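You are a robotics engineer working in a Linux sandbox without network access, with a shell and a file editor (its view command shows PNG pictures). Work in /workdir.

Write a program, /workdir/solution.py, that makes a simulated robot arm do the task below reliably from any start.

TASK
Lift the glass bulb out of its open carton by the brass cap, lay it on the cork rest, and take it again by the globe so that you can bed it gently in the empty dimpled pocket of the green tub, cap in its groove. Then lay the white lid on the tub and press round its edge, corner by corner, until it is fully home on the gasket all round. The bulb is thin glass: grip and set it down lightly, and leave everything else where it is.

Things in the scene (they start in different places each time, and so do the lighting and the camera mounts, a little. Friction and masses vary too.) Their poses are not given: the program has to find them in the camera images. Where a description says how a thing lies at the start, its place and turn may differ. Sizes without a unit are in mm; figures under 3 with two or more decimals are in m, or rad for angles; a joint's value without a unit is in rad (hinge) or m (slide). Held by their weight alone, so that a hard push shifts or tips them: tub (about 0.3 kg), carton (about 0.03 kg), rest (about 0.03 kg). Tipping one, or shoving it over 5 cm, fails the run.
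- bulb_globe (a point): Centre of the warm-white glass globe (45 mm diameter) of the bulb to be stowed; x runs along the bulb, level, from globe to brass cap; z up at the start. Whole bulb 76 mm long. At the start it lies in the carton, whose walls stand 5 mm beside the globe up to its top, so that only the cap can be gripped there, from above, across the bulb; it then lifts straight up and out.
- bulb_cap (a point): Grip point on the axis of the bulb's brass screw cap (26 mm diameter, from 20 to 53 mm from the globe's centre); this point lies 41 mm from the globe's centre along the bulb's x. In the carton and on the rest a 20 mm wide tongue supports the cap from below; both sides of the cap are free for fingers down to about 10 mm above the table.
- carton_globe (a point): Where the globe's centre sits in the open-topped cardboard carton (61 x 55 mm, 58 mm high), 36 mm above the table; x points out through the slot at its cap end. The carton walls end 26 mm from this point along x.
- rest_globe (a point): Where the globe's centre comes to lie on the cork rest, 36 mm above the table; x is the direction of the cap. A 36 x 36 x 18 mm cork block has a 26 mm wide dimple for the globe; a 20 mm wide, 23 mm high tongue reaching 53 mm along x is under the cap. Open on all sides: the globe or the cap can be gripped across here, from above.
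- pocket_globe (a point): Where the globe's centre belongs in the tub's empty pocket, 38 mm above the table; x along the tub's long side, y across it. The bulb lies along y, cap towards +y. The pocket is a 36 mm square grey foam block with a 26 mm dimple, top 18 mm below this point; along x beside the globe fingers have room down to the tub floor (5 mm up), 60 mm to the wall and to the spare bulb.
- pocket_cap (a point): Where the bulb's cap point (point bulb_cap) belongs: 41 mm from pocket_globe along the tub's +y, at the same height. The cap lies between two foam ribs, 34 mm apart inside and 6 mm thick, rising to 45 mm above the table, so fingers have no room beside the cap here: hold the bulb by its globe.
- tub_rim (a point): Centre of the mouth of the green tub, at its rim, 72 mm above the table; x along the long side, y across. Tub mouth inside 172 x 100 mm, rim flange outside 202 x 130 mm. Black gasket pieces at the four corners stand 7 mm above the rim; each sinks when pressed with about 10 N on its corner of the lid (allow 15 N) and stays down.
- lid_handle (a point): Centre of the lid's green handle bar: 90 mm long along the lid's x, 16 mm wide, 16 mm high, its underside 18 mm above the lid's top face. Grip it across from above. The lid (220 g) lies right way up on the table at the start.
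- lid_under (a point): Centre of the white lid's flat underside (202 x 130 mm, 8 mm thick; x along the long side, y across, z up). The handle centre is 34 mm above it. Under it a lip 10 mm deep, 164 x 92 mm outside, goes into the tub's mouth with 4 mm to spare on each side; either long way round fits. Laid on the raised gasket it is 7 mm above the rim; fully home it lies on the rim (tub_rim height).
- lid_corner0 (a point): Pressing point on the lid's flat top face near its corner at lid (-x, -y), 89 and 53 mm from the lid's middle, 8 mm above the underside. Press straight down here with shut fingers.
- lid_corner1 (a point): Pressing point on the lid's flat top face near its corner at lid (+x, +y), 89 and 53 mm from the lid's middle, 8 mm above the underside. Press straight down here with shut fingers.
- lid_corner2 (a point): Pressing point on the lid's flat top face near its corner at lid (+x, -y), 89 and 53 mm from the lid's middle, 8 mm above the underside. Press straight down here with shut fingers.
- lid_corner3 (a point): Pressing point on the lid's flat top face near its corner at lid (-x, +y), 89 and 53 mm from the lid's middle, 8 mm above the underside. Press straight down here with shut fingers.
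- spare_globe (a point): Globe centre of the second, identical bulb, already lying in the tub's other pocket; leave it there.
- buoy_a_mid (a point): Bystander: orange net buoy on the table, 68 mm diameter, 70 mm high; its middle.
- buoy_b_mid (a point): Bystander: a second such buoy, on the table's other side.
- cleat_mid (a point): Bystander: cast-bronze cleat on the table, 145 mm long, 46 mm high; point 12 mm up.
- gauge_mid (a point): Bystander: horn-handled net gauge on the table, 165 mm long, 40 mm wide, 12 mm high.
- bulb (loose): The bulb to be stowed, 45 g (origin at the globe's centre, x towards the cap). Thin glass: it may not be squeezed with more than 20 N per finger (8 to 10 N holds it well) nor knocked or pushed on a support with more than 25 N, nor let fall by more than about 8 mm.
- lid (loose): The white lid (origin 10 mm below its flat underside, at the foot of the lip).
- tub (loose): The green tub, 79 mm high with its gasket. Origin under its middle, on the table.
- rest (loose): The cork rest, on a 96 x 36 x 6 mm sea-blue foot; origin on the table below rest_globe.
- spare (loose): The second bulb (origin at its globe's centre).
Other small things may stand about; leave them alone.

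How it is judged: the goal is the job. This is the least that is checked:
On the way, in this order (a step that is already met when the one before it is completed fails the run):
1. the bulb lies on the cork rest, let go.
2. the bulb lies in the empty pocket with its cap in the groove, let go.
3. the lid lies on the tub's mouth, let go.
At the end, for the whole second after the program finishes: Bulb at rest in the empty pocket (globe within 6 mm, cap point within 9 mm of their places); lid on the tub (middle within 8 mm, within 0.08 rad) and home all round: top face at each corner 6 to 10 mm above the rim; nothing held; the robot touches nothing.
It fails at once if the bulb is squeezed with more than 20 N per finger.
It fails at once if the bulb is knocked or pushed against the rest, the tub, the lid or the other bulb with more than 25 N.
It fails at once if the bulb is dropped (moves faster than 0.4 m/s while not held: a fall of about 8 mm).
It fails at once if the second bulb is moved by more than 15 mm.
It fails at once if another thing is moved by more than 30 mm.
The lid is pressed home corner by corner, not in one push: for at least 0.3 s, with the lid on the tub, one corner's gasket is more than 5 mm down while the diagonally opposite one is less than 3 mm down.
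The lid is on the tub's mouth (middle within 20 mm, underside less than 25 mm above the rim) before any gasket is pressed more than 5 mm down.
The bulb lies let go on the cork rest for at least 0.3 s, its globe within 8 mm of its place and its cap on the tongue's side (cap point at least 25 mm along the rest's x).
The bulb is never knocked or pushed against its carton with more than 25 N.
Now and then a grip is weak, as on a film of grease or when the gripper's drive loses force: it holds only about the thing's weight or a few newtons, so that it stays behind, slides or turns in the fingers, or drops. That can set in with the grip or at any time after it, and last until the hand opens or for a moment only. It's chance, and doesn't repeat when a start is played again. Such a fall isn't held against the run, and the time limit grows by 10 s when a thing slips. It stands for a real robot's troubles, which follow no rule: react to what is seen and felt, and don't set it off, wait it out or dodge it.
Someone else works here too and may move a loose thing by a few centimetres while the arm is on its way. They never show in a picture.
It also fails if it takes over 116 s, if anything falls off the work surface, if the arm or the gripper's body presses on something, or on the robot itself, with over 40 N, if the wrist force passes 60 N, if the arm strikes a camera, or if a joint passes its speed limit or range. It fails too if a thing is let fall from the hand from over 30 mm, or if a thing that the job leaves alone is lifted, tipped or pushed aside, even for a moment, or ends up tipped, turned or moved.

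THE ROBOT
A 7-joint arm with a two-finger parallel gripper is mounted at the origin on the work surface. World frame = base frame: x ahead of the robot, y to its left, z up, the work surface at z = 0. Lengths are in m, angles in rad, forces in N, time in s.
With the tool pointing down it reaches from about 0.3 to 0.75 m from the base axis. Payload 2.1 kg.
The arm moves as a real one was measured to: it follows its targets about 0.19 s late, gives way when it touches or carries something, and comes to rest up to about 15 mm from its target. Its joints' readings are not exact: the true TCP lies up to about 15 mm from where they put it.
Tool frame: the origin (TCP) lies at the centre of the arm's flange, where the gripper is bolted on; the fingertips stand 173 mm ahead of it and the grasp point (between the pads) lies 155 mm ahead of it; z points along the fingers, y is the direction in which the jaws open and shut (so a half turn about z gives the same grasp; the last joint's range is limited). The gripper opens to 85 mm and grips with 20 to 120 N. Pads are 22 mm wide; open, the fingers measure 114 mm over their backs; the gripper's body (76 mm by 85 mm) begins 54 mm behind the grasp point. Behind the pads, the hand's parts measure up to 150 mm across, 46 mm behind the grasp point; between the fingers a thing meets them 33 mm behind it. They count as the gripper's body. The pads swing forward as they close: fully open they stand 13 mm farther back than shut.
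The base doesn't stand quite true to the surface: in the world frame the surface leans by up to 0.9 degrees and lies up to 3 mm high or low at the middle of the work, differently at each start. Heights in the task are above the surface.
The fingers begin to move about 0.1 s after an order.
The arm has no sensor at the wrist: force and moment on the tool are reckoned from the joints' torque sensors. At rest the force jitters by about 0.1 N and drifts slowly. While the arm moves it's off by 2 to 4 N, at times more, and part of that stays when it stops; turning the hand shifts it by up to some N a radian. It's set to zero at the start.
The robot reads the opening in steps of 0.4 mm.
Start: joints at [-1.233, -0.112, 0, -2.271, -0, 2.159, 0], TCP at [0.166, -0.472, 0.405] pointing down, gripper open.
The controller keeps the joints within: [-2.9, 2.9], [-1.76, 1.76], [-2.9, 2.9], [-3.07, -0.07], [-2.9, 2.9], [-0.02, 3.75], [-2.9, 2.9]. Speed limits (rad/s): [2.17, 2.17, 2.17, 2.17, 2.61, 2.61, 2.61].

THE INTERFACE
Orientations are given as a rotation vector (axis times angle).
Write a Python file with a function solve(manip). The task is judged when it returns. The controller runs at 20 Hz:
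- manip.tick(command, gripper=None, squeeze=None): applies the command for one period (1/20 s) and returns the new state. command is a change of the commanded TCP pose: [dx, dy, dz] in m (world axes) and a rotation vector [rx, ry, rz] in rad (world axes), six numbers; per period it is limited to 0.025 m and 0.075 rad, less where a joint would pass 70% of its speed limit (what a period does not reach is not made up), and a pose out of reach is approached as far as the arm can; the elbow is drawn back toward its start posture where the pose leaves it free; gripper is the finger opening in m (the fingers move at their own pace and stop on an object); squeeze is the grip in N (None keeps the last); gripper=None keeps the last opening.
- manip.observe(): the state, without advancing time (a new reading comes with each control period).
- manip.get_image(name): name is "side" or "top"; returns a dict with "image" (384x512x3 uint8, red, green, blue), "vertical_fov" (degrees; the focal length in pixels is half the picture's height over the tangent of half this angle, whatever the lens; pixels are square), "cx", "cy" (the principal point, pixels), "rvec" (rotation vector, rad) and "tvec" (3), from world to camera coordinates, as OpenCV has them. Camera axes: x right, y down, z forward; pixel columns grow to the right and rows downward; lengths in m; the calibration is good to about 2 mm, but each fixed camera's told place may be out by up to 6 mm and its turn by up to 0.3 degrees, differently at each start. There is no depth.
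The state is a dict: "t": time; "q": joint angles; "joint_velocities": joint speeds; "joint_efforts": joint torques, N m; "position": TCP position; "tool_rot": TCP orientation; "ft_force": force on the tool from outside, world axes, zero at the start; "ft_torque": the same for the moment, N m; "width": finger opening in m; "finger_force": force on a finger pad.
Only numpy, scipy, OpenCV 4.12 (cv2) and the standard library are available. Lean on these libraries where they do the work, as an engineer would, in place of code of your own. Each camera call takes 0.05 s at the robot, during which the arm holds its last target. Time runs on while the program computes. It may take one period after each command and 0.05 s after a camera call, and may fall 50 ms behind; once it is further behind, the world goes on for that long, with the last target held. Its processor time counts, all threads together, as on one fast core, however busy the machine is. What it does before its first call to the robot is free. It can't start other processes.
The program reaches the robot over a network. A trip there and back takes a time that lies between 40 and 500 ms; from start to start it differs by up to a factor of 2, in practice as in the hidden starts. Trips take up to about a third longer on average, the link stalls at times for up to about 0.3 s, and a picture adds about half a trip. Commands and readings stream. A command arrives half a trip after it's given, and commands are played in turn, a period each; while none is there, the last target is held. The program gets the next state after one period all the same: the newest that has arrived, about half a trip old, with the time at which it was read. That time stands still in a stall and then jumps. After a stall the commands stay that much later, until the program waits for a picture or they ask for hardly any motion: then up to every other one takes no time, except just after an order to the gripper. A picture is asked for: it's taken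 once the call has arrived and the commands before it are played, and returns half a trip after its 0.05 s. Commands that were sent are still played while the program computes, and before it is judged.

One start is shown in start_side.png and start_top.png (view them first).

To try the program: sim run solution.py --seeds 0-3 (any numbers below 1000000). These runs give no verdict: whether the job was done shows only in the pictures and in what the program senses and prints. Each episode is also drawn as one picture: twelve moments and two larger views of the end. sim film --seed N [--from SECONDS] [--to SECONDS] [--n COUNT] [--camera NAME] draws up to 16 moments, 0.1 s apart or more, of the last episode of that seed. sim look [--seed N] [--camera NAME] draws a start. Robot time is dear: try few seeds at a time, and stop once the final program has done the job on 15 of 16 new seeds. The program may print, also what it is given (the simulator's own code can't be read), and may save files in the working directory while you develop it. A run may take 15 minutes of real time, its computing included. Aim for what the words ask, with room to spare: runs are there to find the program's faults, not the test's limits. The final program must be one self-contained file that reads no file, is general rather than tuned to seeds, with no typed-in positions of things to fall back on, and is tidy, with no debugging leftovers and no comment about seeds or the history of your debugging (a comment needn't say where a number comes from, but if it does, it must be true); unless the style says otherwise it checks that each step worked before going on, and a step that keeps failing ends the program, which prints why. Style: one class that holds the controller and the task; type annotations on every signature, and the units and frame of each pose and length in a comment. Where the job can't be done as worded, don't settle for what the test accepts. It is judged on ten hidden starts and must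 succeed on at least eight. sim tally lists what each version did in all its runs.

View /workdir/start_side.png

View /workdir/start_top.png

```bash
cd /workdir; ls -la; sim --help; sim run --help; sim look --help; sim film --help; nproc; python3 -c "import cv2, scipy, numpy; print(cv2.__version__, scipy.__version__, numpy.__version__)"; pip list 2>/dev/null
```

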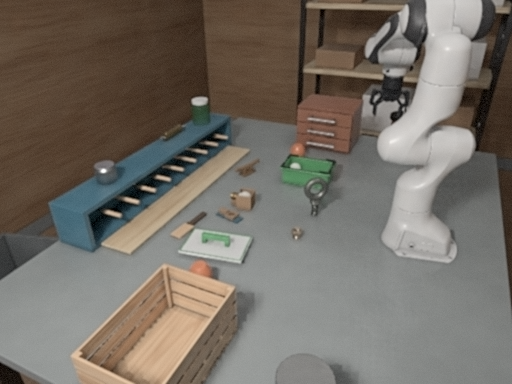

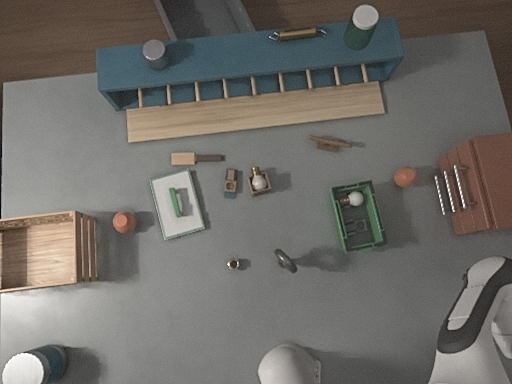

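```text
total 552
drwxr-xr-x  3 agent agent   4096 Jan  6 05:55 .
drwxr-xr-x 23 root  root    4096 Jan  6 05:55 ..
drwxr-xr-x  2 agent agent   4096 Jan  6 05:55 pics
-rw-r--r--  1 agent agent 270413 Jan  1  1970 start_side.png
-rw-r--r--  1 agent agent 275153 Jan  1  1970 start_top.png
usage: sim [-h] {run,look,film,tally} ...

positional arguments:
  {run,look,film,tally}

options:
  -h, --help            show this help message and exit
usage: sim run [-h] [--seeds SEEDS] [--film] program

positional arguments:
  program

options:
  -h, --help     show this help message and exit
  --seeds SEEDS
  --film
usage: sim look [-h] [--seed SEED] [--camera CAMERA]

options:
  -h, --help       show this help message and exit
  --seed SEED
  --camera CAMERA
usage: sim film [-h] [--seed SEED] [--from START] [--to STOP] [--n N]
                [--camera CAMERA]

options:
  -h, --help       show this help message and exit
  --seed SEED
  --from START
  --to STOP
  --n N
  --camera CAMERA
4
4.12.0 1.16.1 2.3.5
```

```bash
cd /workdir; python3 -c "
import cv2
t=cv2.imread('start_top.png');s=cv2.imread('start_side.png')
cv2.imwrite('/tmp/t.png',cv2.resize(t[120:290,130:430],None,fx=5,fy=5,interpolation=cv2.INTER_CUBIC))
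cv2.imwrite('/tmp/s.png',cv2.resize(s[130:290,150:360],None,fx=6,fy=6,interpolation=cv2.INTER_CUBIC))
"; sim look --seed 1; sim look --seed 2 --camera top; sim tally; ls pics
```

View /tmp/t.png

View /tmp/s.png

```text
picture: /workdir/pics/look_1.png
picture: /workdir/pics/look_2.png
no runs yet
look_1.png
look_2.png
```

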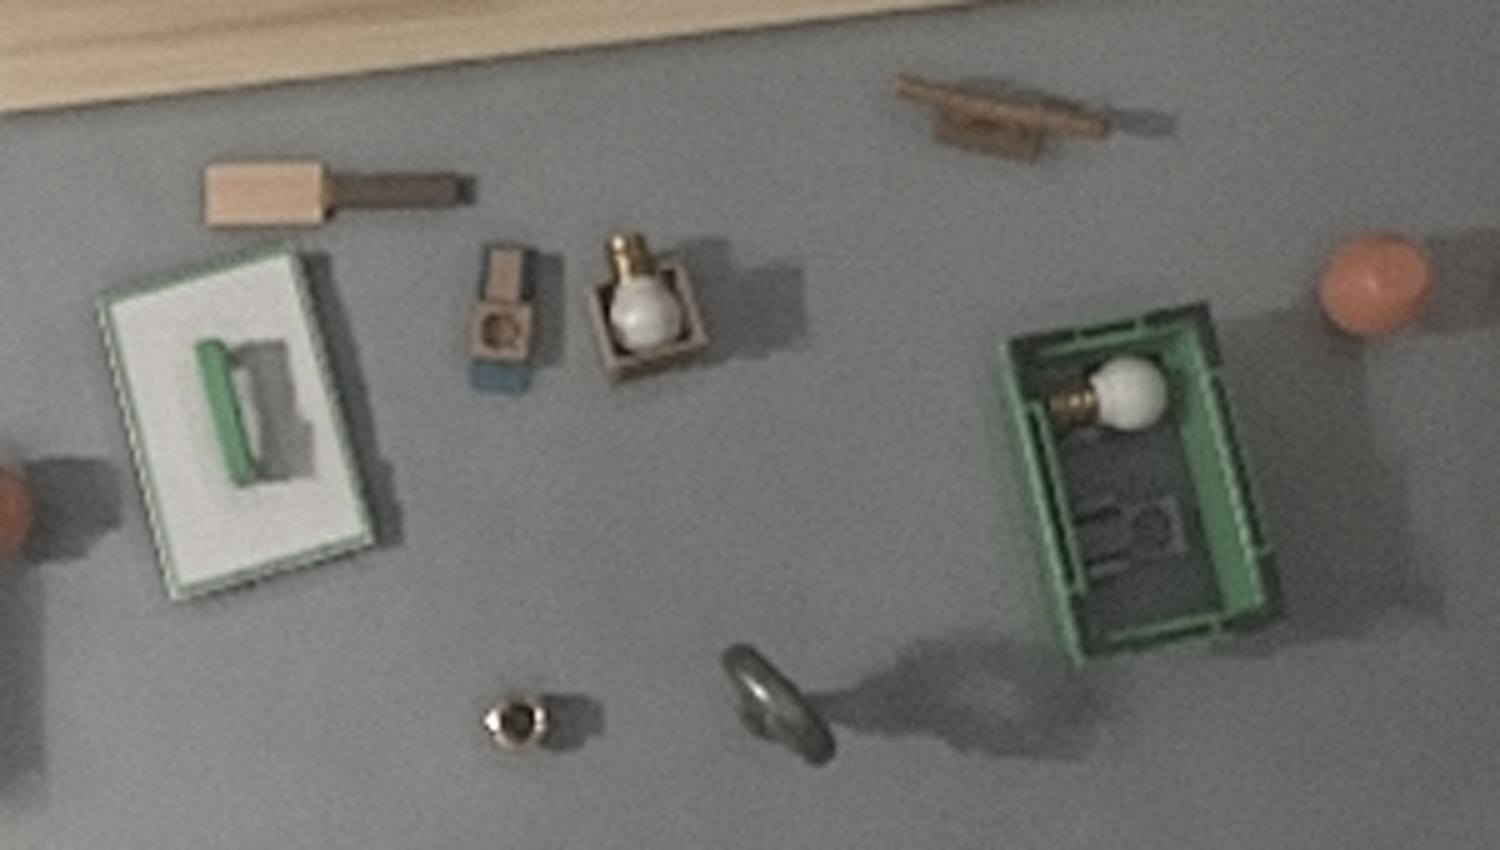

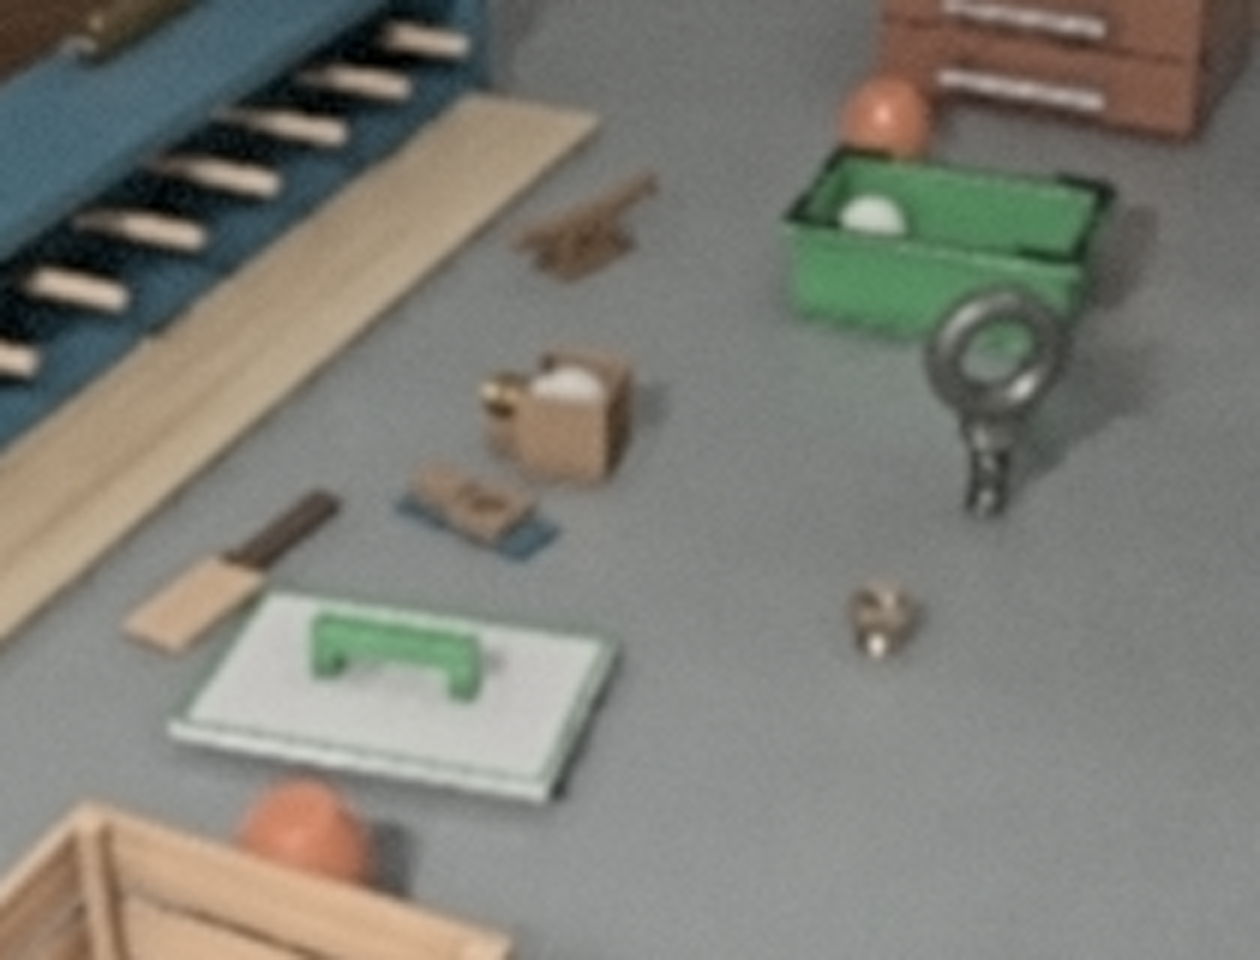

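View /workdir/pics/look_1.png

View /workdir/pics/look_2.png

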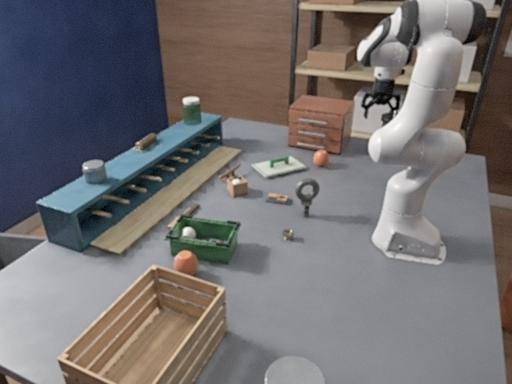

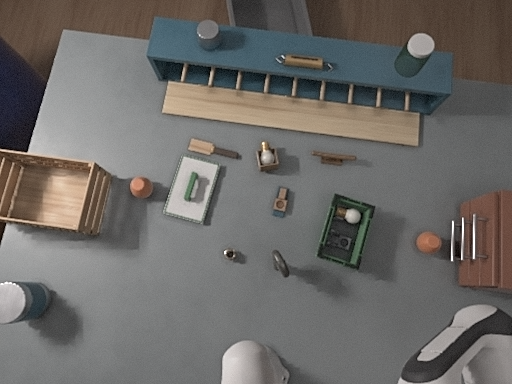

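```bash
mkdir -p /workdir/dev/data; cd /workdir; cat > dev/grab.py <<'E'
import pickle, os, time, numpy as np
def solve(manip):
    s=manip.observe()
    t0=s['t']
    a=manip.get_image('top'); t1=manip.observe()['t']; b=manip.get_image('side'); t2=manip.observe()['t']
    n=len(os.listdir('/workdir/dev/data'))
    pickle.dump(dict(top=a,side=b,s=s),open('/workdir/dev/data/start_%d.pkl'%time.time_ns(),'wb'))
    print(t0,t1,t2)
    import cv2
    for c in (a,b):
        R=cv2.Rodrigues(np.array(c['rvec']))[0]
        print({k:v for k,v in c.items() if k!='image'}, (-R.T@np.array(c['tvec'])).round(3), R[2].round(3))
    print(s)
E
time sim run dev/grab.py --seeds 0-1; ls dev/data pics
```

```text
seed 0: ran (1.84 s)
  peaks (forces smoothed over 0.04 s; joint_speed as a share of its limit): {'wrist_N': 0.11, 'joint_speed': 0.0}
  printed:
    0.0 0.1917 0.4667
    {'vertical_fov': 54.27659795214215, 'cx': 259.8428560277147, 'cy': 196.0825046885504, 'rvec': array([ 2.12484054, -2.07995954,  0.22396666]), 'tvec': array([0.02438599, 0.51268867, 1.11778317])} [0.257 0.024 1.203] [ 0.217  0.009 -0.976]
    {'vertical_fov': 50.54291869878064, 'cx': 249.14055620118683, 'cy': 192.01991391311185, 'rvec': array([ 0.56541418, -2.47863007,  1.41744712]), 'tvec': array([0.47571868, 0.15414158, 1.31266935])} [-0.04   1.154  0.8  ] [ 0.382 -0.774 -0.505]
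    {'t': 0.0, 'q': array([-1.23300314e+00, -1.12562715e-01,  2.35964601e-04, -2.26994869e+00,
           -2.42950519e-07,  2.15939344e+00,  7.99053774e-06]), 'joint_velocities': array([-0.00362275, -0.00147124, -0.00309035,  0.00033483,  0.00190285,
            0.00540797,  0.00062226]), 'joint_efforts': array([-1.26180689e-01, -2.56986572e+01, -2.00748912e-01,  2.22558446e+01,
            5.85084625e-01,  2.37541668e+00, -1.77189134e-02]), 'position': array([ 0.16587217, -0.47186641,  0.40559942]), 'tool_rot': array([ 2.56248515e+00, -1.81544505e+00,  2.54780965e-03]), 'ft_force': array([0., 0., 0.]), 'ft_torque': array([-0.00169411, -0.00109581, -0.0025482 ]), 'finger_force': 0.0, 'width': 0.08543999999999999}
seed 1: ran (3.03 s, 1.05 s of it while the program computed)
  peaks (forces smoothed over 0.04 s; joint_speed as a share of its limit): {'wrist_N': 0.08, 'joint_speed': 0.0}
  printed:
    0.0 0.25 0.5917
    {'vertical_fov': 54.27659795214215, 'cx': 259.8428560277147, 'cy': 196.0825046885504, 'rvec': array([ 1.99268495, -2.22851184,  0.24134066]), 'tvec': array([0.08484984, 0.50927345, 1.10160637])} [0.271 0.056 1.185] [ 0.212 -0.025 -0.977]
    {'vertical_fov': 50.54291869878064, 'cx': 249.14055620118683, 'cy': 192.01991391311185, 'rvec': array([ 0.55508484, -2.49247675,  1.44546917]), 'tvec': array([0.46557282, 0.16129892, 1.31253039])} [-0.014  1.158  0.79 ] [ 0.359 -0.789 -0.498]
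    {'t': 0.0, 'q': array([-1.23299922e+00, -1.12562400e-01,  8.91118862e-05, -2.26995477e+00,
            1.33865258e-06,  2.15940447e+00, -2.12717139e-06]), 'joint_velocities': array([-0.00313064,  0.00030858,  0.00422041,  0.00388401,  0.00210016,
            0.0026392 ,  0.00143077]), 'joint_efforts': array([ 2.81919104e-01, -2.57788316e+01,  2.61703201e-01,  2.22552069e+01,
            6.16981540e-01,  2.37705191e+00, -2.15842190e-02]), 'position': array([ 0.16580399, -0.47189003,  0.40559748]), 'tool_rot': array([ 2.56237417, -1.81562194,  0.00256979]), 'ft_force': array([0., 0., 0.]), 'ft_torque': array([ 0.00251459, -0.00575327,  0.00170216]), 'finger_force': 0.0, 'width': 0.08543999999999999}
2 run
dev/data:
start_1799215062774258327.pkl
start_1799215067028736606.pkl

pics:
look_1.png
look_2.png

real	0m39.116s
user	0m0.036s
sys	0m0.165s
```

```bash
cd /workdir; cat > dev/grab.py <<'E'
import pickle, time
def solve(manip):
    a=manip.get_image('top'); t1=manip.observe()['t']; b=manip.get_image('side'); t2=manip.observe()['t']
    pickle.dump(dict(top=a,side=b,s=manip.observe()),open('/workdir/dev/data/start_%d.pkl'%time.time_ns(),'wb'))
    print(t1,t2)
E
time sim run dev/grab.py --seeds 2-15 | grep -v peaks | paste - - - ; ls dev/data pics
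```

```text
seed 2: ran (2.15 s, 0.11 s of it while the program computed)	  printed:	    0.3667 0.7417
seed 3: ran (1.87 s)	  printed:	    0.2083 0.4833
seed 4: ran (1.92 s)	  printed:	    0.2333 0.5333
seed 5: ran (2.16 s)	  printed:	    0.3 0.7333
seed 6: ran (2.09 s, 0.14 s of it while the program computed)	  printed:	    0.2333 0.5583
seed 7: ran (1.97 s)	  printed:	    0.2333 0.5833
seed 8: ran (2.16 s, 0.08 s of it while the program computed)	  printed:	    0.3583 0.7417
seed 9: ran (1.92 s, 0.12 s of it while the program computed)	  printed:	    0.3083 0.5583
seed 10: ran (2.25 s, 0.06 s of it while the program computed)	  printed:	    0.3083 0.825
seed 11: ran (1.92 s)	  printed:	    0.225 0.5333
seed 12: ran (2.15 s, 0.13 s of it while the program computed)	  printed:	    0.3917 0.75
seed 13: ran (1.97 s)	  printed:	    0.2417 0.575
seed 14: ran (2.04 s)	  printed:	    0.2667 0.6333
seed 15: ran (2.07 s)	  printed:	    0.275 0.6583
14 run		
dev/data:
start_1799215062774258327.pkl
start_1799215067028736606.pkl
start_1799215133922257568.pkl
start_1799215136697071884.pkl
start_1799215138529220090.pkl
start_1799215138850666535.pkl
start_1799215143358885096.pkl
start_1799215156707465555.pkl
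start_1799215160671535122.pkl
start_1799215165721285129.pkl
start_1799215166095236552.pkl
start_1799215170581235384.pkl
start_1799215175901296964.pkl
start_1799215180143550937.pkl
start_1799215184459636157.pkl
start_1799215188652900374.pkl

pics:
look_1.png
look_2.png

real	1m30.249s
user	0m0.041s
sys	0m0.149s
```

```bash
cd /workdir; cat > dev/util.py <<'E'
import pickle,glob,cv2,numpy as np
def starts(): return [pickle.load(open(f,'rb')) for f in sorted(glob.glob('/workdir/dev/data/start_*.pkl'))]
def K(c):
    f=192/np.tan(np.radians(c['vertical_fov'])/2); return np.array([[f,0,c['cx']],[0,f,c['cy']],[0,0,1]])
def proj(c,P):
    return cv2.projectPoints(np.asarray(P,float).reshape(-1,3),c['rvec'],c['tvec'],K(c),None)[0].reshape(-1,2)
def rect(c,z,x0=.2,x1=.8,y0=-.5,y1=.5,res=.001):
    xs=np.arange(x1,x0,-res);ys=np.arange(y1,y0,-res)
    X,Y=np.meshgrid(xs,ys,indexing='ij')
    R=cv2.Rodrigues(c['rvec'])[0]
    p=(np.stack([X,Y,np.full_like(X,z)],-1)@R.T+c['tvec'])@K(c).T
    uv=(p[...,:2]/p[...,2:]).astype(np.float32)
    return cv2.remap(c['image'],uv[...,0],uv[...,1],cv2.INTER_CUBIC)
def save(n,im): cv2.imwrite(n,im[...,::-1])
def grid(ims,n):
    ims=list(ims)
    while len(ims)%n: ims.append(np.zeros_like(ims[0]))
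    return np.vstack([np.hstack(ims[i:i+n]) for i in range(0,len(ims),n)])
E
cd dev; python3 -c "
from util import *
S=starts()
save('/tmp/a.png',grid([rect(s['top'],0.03,res=.002) for s in S],4))
save('/tmp/b.png',grid([cv2.resize(s['side']['image'][120:300,130:380],None,fx=2,fy=2,interpolation=cv2.INTER_CUBIC) for s in S],4))
"
```

View /tmp/a.png

View /tmp/b.png

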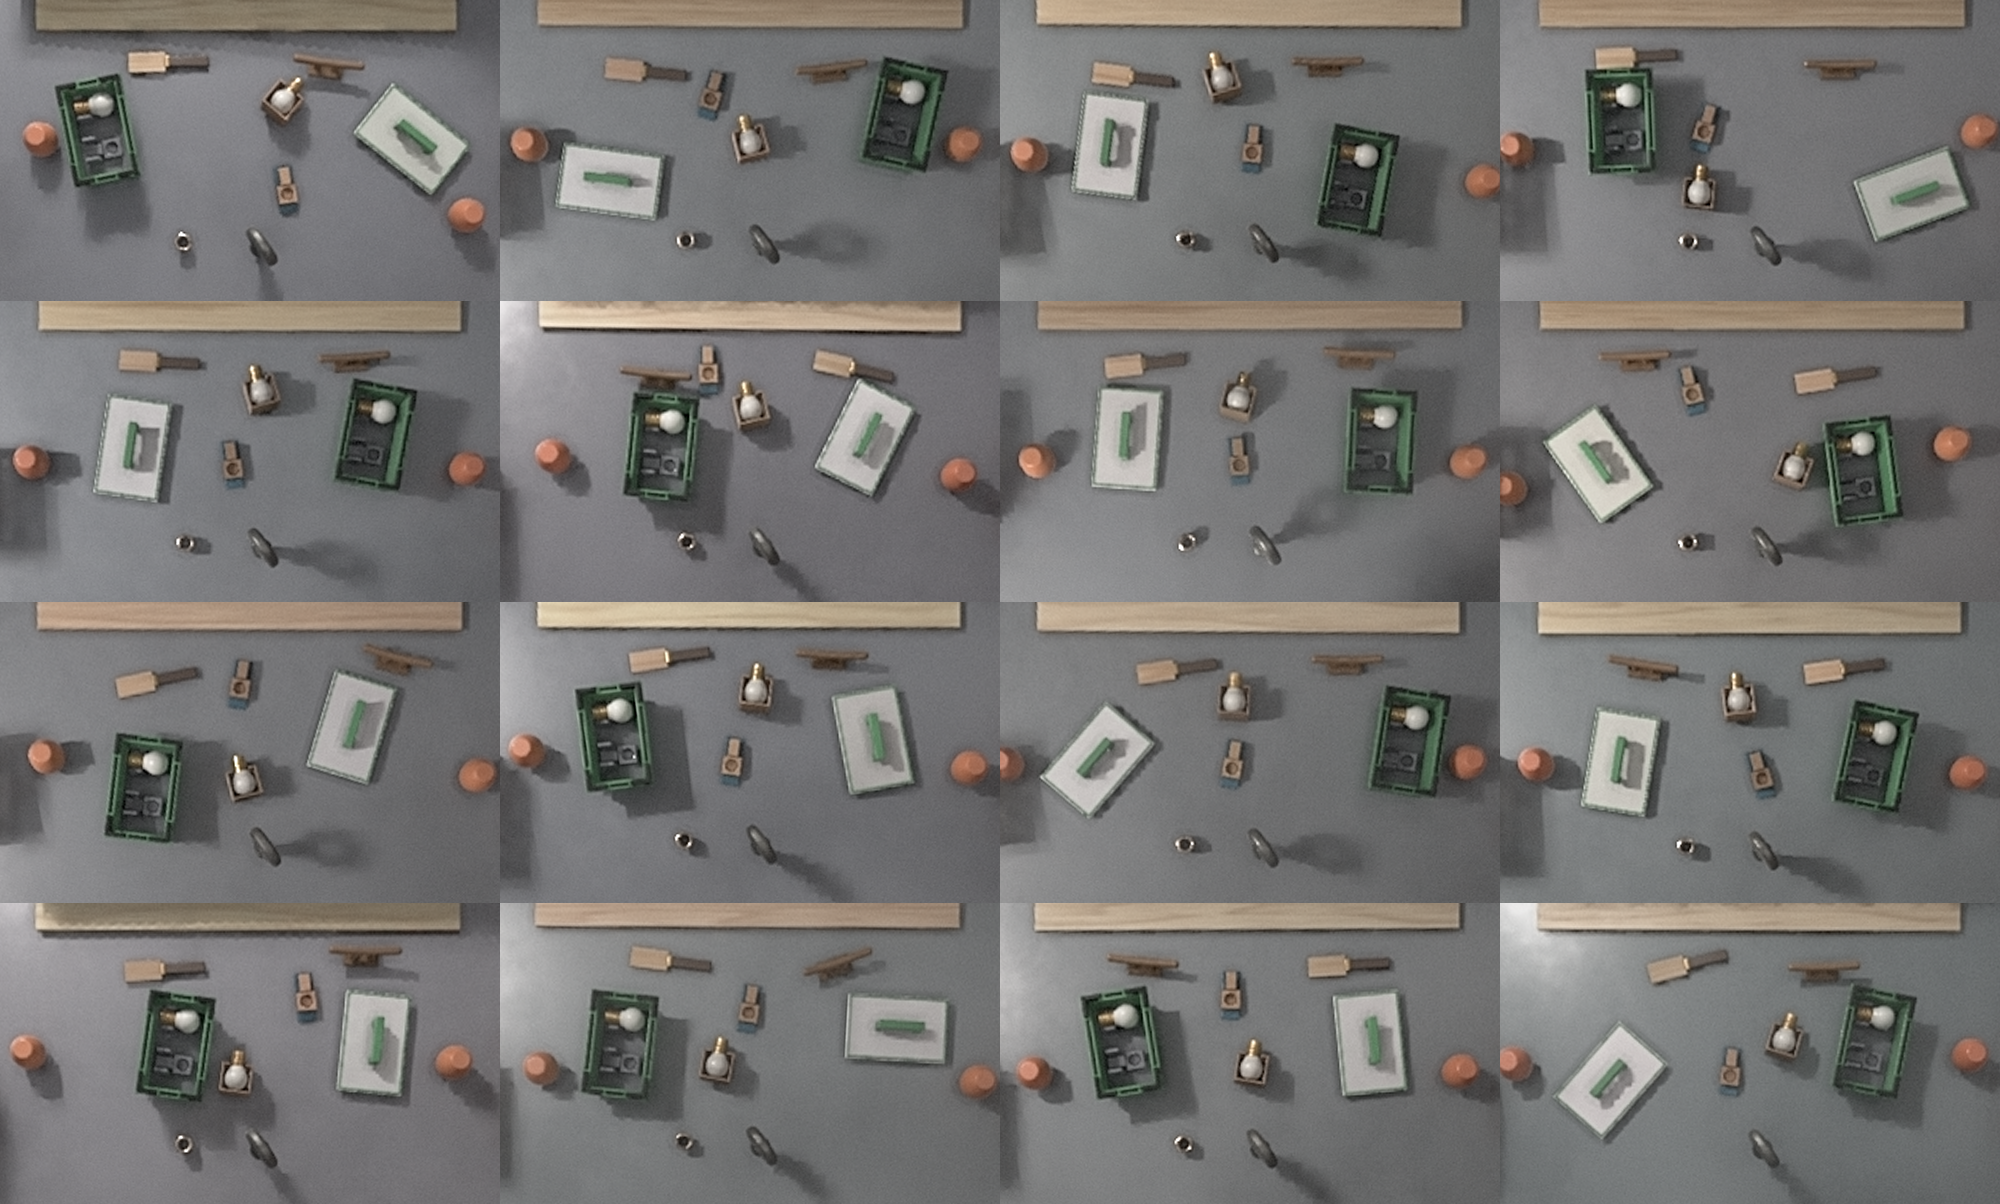

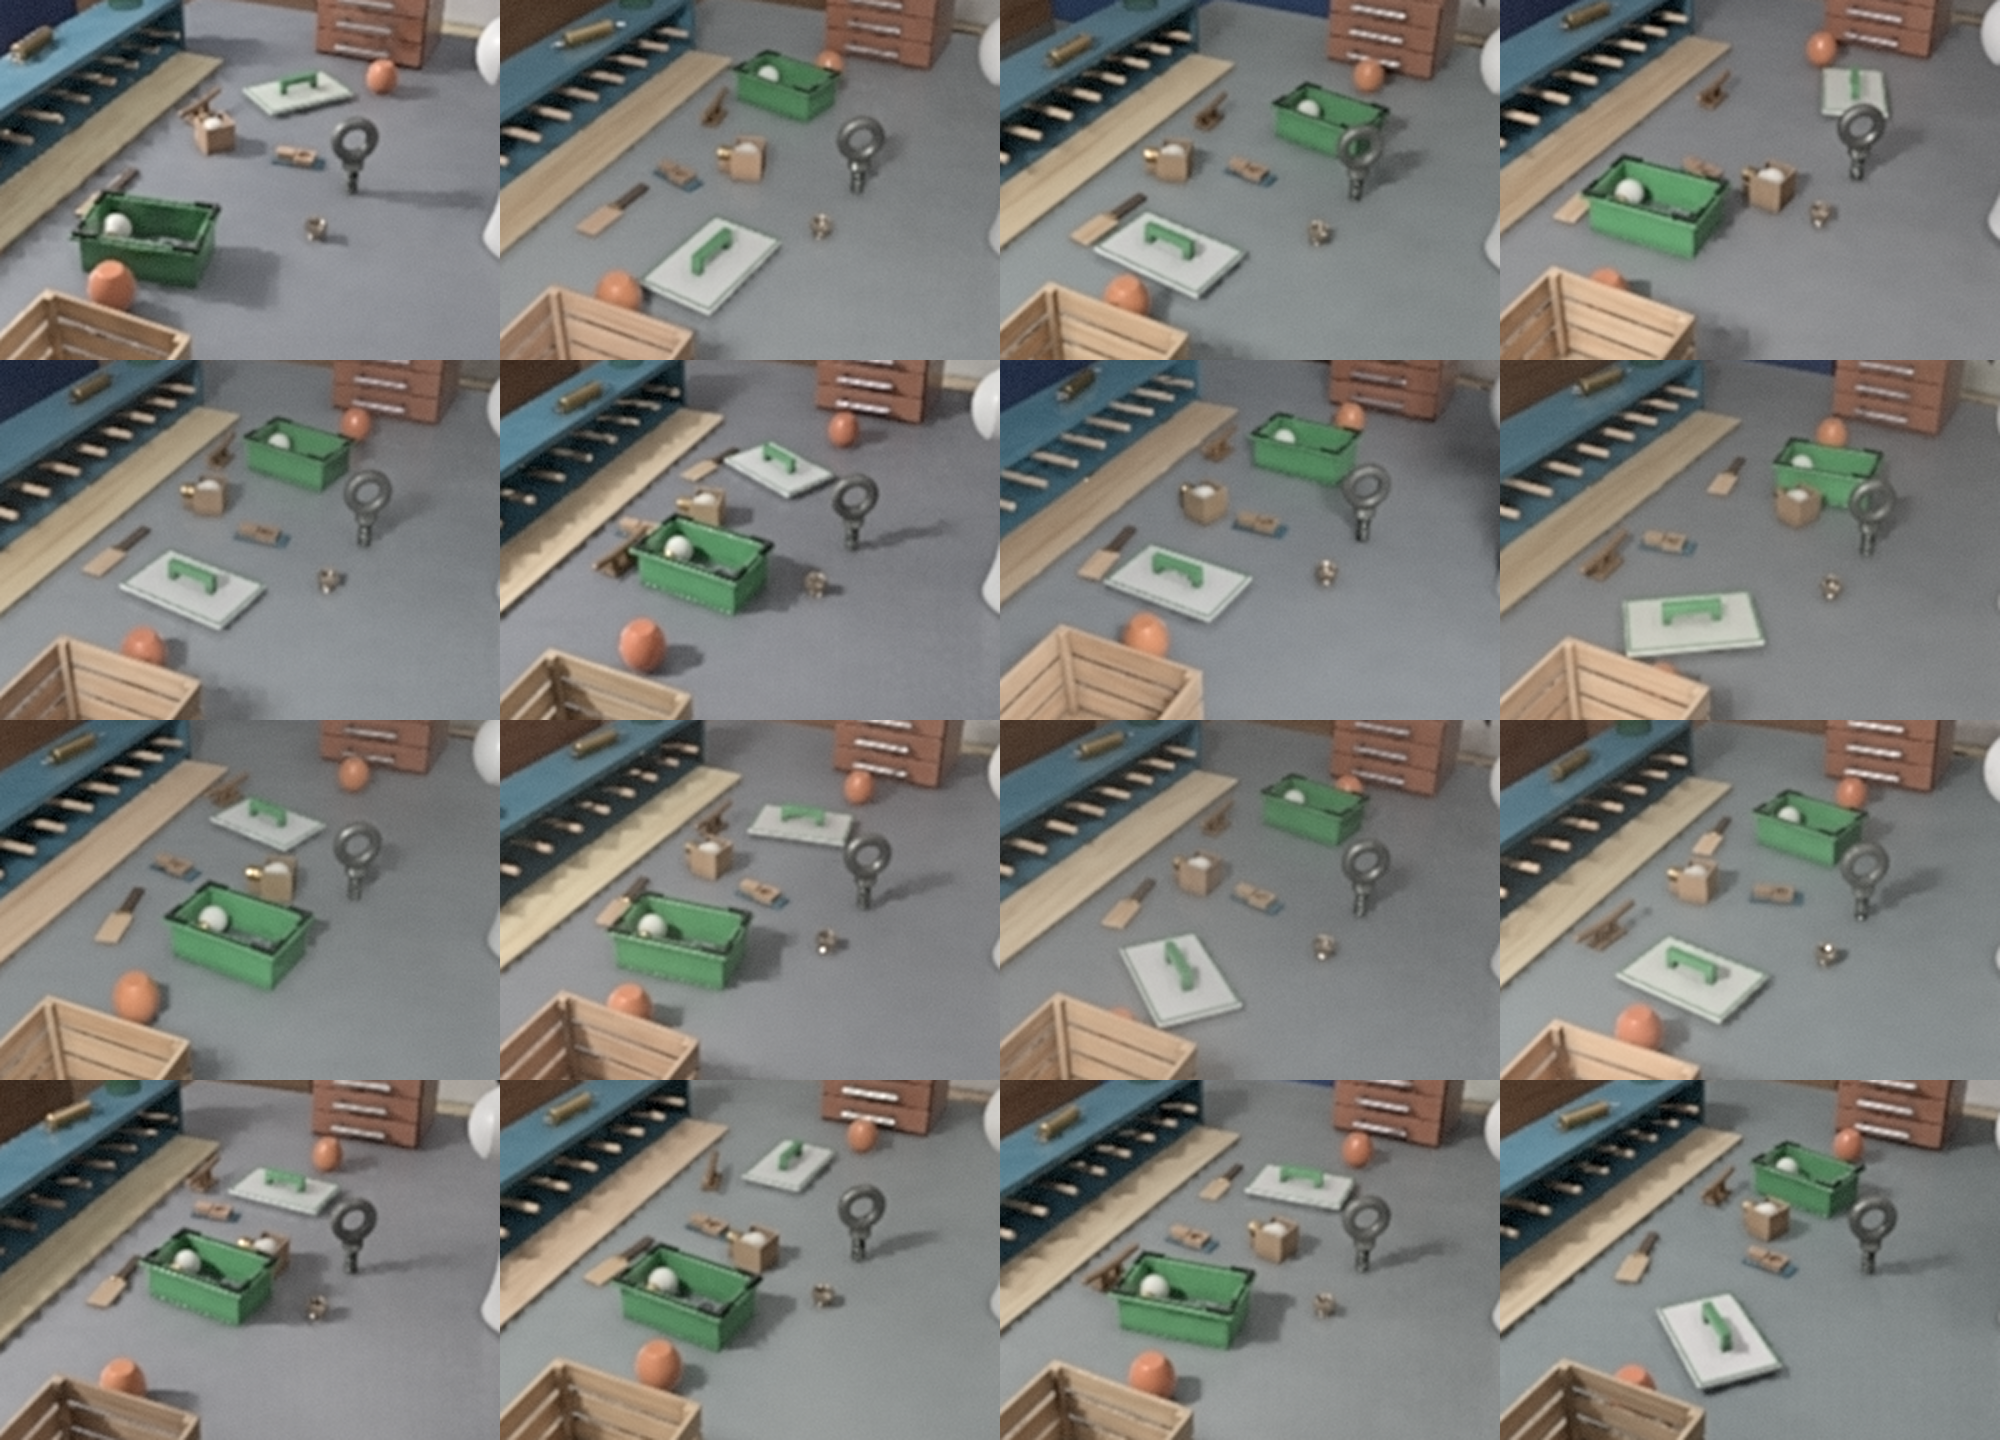

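```bash
cd /workdir/dev; python3 -c "
from util import *
S=starts()
for i,s in enumerate(S): print(i, s['top']['vertical_fov'],s['top']['cx'], s['top']['rvec'].round(3))
s=S[1]
save('/tmp/a.png',grid([rect(s['top'],0.0,x0=-.2,x1=1.2,y0=-1,y1=1,res=.002),rect(s['side'],0.0,x0=-.2,x1=1.2,y0=-1,y1=1,res=.002)],2))
save('/tmp/b.png',grid([cv2.resize(s[k]['image'],None,fx=2,fy=2,interpolation=cv2.INTER_CUBIC) for k in ('top','side')],2))
"
```

View /tmp/a.png

View /tmp/b.png

```text
0 54.27659795214215 259.8428560277147 [ 1.993 -2.229  0.241]
1 54.27659795214215 259.8428560277147 [ 2.125 -2.08   0.224]
2 54.27659795214215 259.8428560277147 [ 2.228 -1.944  0.21 ]
3 54.27659795214215 259.8428560277147 [ 2.131 -2.101  0.195]
4 54.27659795214215 259.8428560277147 [ 2.078 -2.141  0.223]
5 54.27659795214215 259.8428560277147 [ 2.067 -2.145  0.212]
6 54.27659795214215 259.8428560277147 [ 2.086 -2.119  0.249]
7 54.27659795214215 259.8428560277147 [ 2.102 -2.126  0.234]
8 54.27659795214215 259.8428560277147 [ 2.187 -1.974  0.241]
9 54.27659795214215 259.8428560277147 [ 2.215 -1.997  0.224]
10 54.27659795214215 259.8428560277147 [ 2.18  -2.007  0.199]
11 54.27659795214215 259.8428560277147 [ 2.111 -2.118  0.193]
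12 54.27659795214215 259.8428560277147 [ 2.122 -2.1    0.233]
13 54.27659795214215 259.8428560277147 [ 2.101 -2.139  0.186]
14 54.27659795214215 259.8428560277147 [ 2.154 -2.061  0.233]
15 54.27659795214215 259.8428560277147 [ 2.125 -2.078  0.2  ]
```

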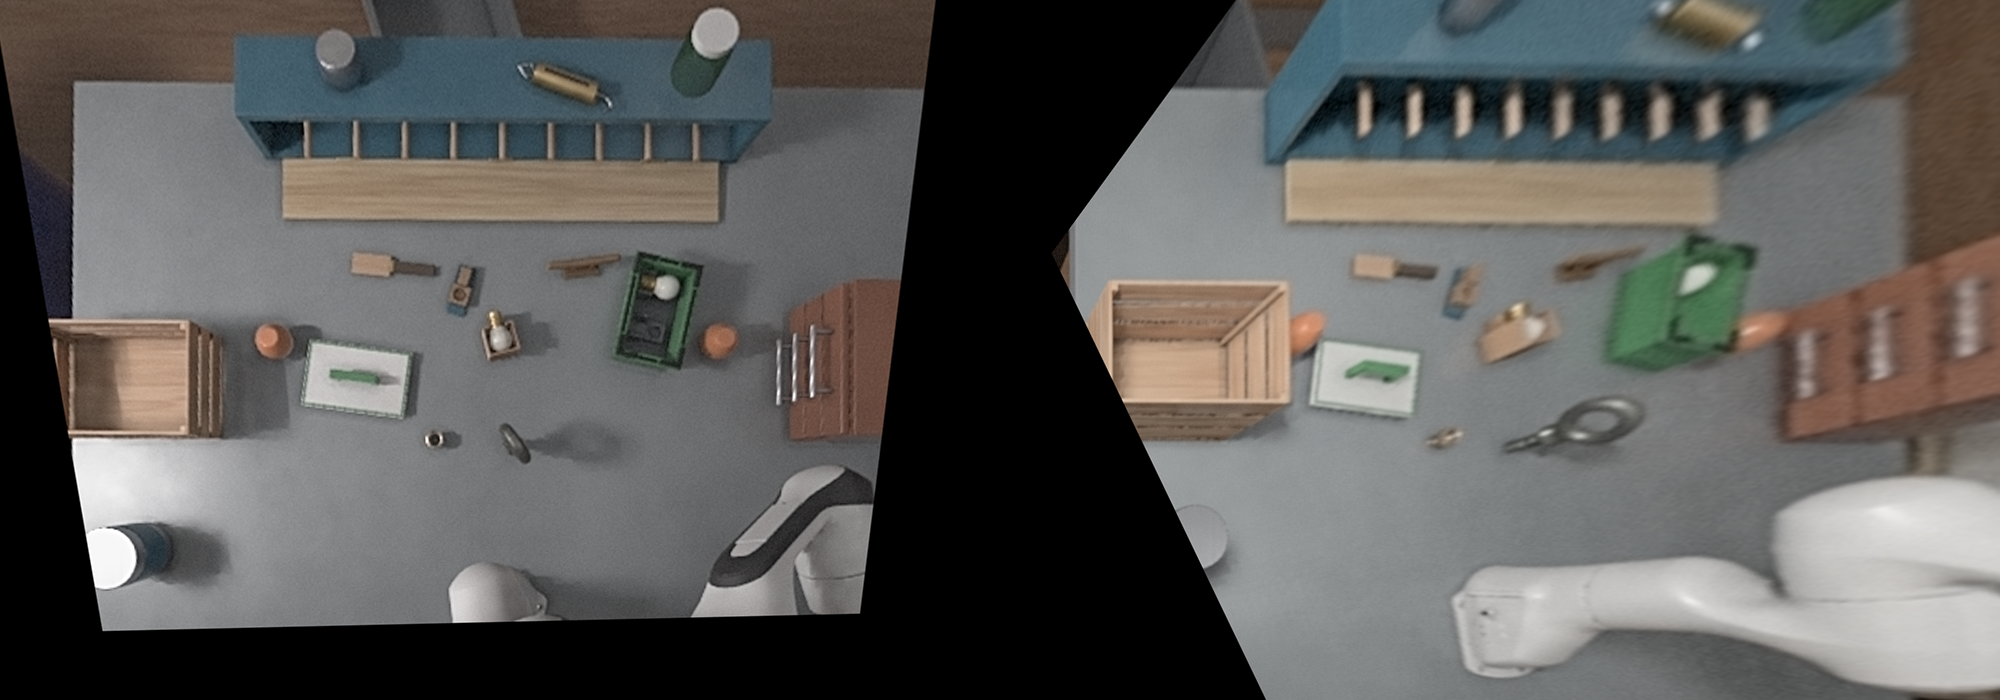

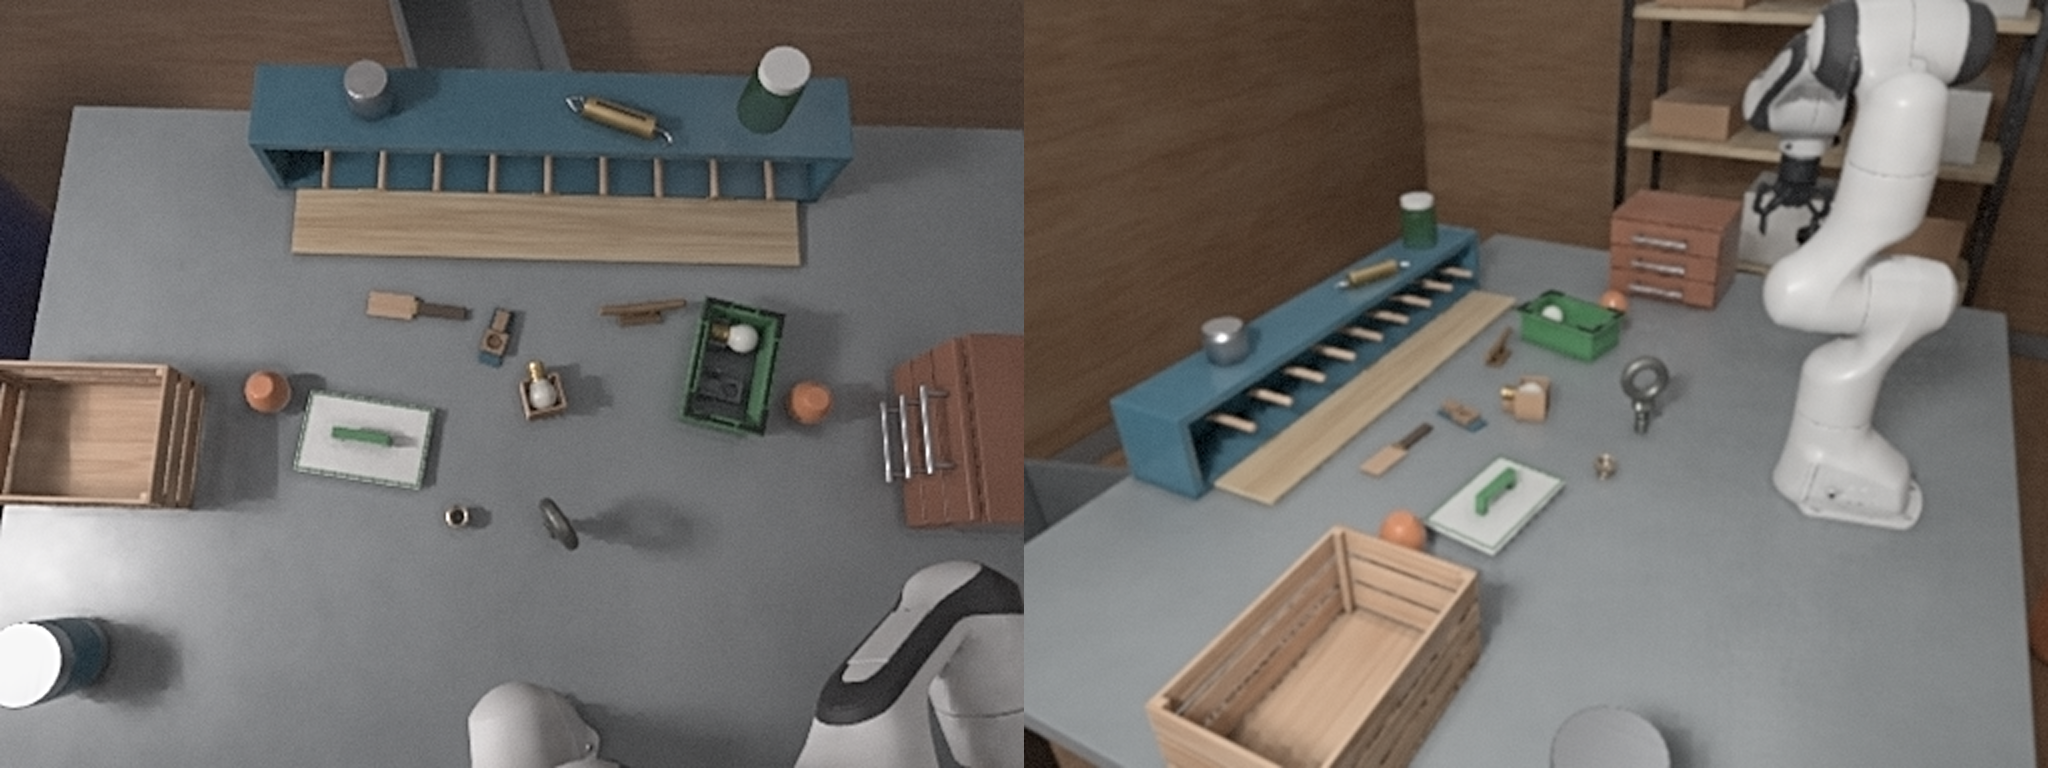

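```bash
cd /workdir; cat > dev/probe1.py <<'E'
import pickle, time, numpy as np
from scipy.spatial.transform import Rotation as Rot
def down(yaw,tilt=0): return Rot.from_euler('z',yaw)*Rot.from_euler('y',-tilt)*Rot.from_euler('x',np.pi)
class P:
    def __init__(s,m):
        s.m=m; s.s=m.observe(); s.p=s.s['position'].copy(); s.R=Rot.from_rotvec(s.s['tool_rot']); s.log=[]; s.im=[]; s.tag=''
    def tick(s,p,R,g=None,sq=None):
        s.s=s.m.tick(np.r_[p-s.p,(R*s.R.inv()).as_rotvec()],g,sq); s.p=p.copy(); s.R=R
        s.log.append(dict(s.s,cp=p.copy(),cR=R.as_rotvec(),tag=s.tag,g=g))
    def move(s,p,R,T,g=None):
        p0=s.p.copy();R0=s.R;w=(R*R0.inv()).as_rotvec();n=int(T*20);p=np.array(p,float)
        for i in range(1,n+1):
            u=i/n;u=.5-.5*np.cos(np.pi*u)
            s.tick(p0+(p-p0)*u,Rot.from_rotvec(w*u)*R0,g)
    def wait(s,T,g=None,sq=None):
        for i in range(int(T*20)): s.tick(s.p,s.R,g,sq)
    def pic(s):
        a=s.m.get_image('top');b=s.m.get_image('side');s.s=s.m.observe()
        s.im.append(dict(top=a,side=b,s=s.s,tag=s.tag))
def solve(m):
    r=P(m); r.pic()
    r.tag='m1'; r.move([.45,-.2,.36],down(0),2.0); r.wait(1.5); r.pic()
    r.tag='steps'
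    for d in ([.003,0,0],[.003,0,0],[.003,0,0],[-.003,0,0],[-.003,0,0],[-.003,0,0],[-.003,0,0],[0,.003,0],[0,.003,0],[0,.003,0],[0,.003,0],[0,0,.003],[0,0,.003],[0,0,.003],[0,0,-.003],[0,0,-.003],[0,0,-.003]):
        r.tick(r.p+d,r.R); r.wait(.6)
    r.tag='tilt'; r.move([.45,-.1,.33],down(0,.7),1.5); r.wait(1); r.pic(); r.wait(1,0.); r.pic()
    r.move([.48,.12,.30],down(0,.9),1.5); r.wait(1); r.pic()
    r.tag='m2'; r.move([.57,0,.30],down(0),1.5,.085); r.wait(1); r.pic()
    r.move([.57,-.31,.33],down(np.pi/2),2); r.wait(1); r.pic()
    r.move([.44,-.16,.33],down(0),2,0.); r.move([.44,-.16,.205],down(0),1.2); r.wait(1); r.pic()
    r.tag='touch'; f0=r.s['ft_force'][2]
    for i in range(130):
        r.tick(r.p-[0,0,.0005],r.R)
        if r.s['ft_force'][2]-f0>14: break
    r.wait(1); r.pic()
    r.tag='up'; r.move([.44,-.16,.38],down(0),1.2,.085); r.move([.44,.275,.38],down(1.47),2.2); r.wait(.6); r.pic()
    r.move([.44,.275,.21],down(1.47),1.5); r.wait(1); r.pic()
    r.tag='grip'; r.wait(2,0.,20); r.pic(); r.wait(1,0.,10); r.wait(1,0.,40); r.wait(.5,.03,20);r.wait(1,0.012,20); r.wait(1,0.,60)
    r.tag='lift'; r.move([.44,.275,.33],down(1.47),1.2); r.wait(1); r.pic()
    r.move([.44,.275,.33],down(0),1.8); r.wait(1); r.pic()
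    pickle.dump((r.log,r.im),open('/workdir/dev/probe1.pkl','wb'))
E
time sim run dev/probe1.py --seeds 0; ls pics; python3 -c "import matplotlib"
```

```text
seed 0: ran (64.73 s, 0.06 s of it while the program computed)
  peaks (forces smoothed over 0.04 s; joint_speed as a share of its limit): {'wrist_N': 16.36, 'joint_speed': 0.72}
seed 0 drawn, picture: /workdir/pics/film_17_0.png
1 run
film_17_0.png
look_1.png
look_2.png

real	2m20.885s
user	0m0.044s
sys	0m0.023s
Traceback (most recent call last):
  File "<string>", line 1, in <module>
    import matplotlib
ModuleNotFoundError: No module named 'matplotlib'
```

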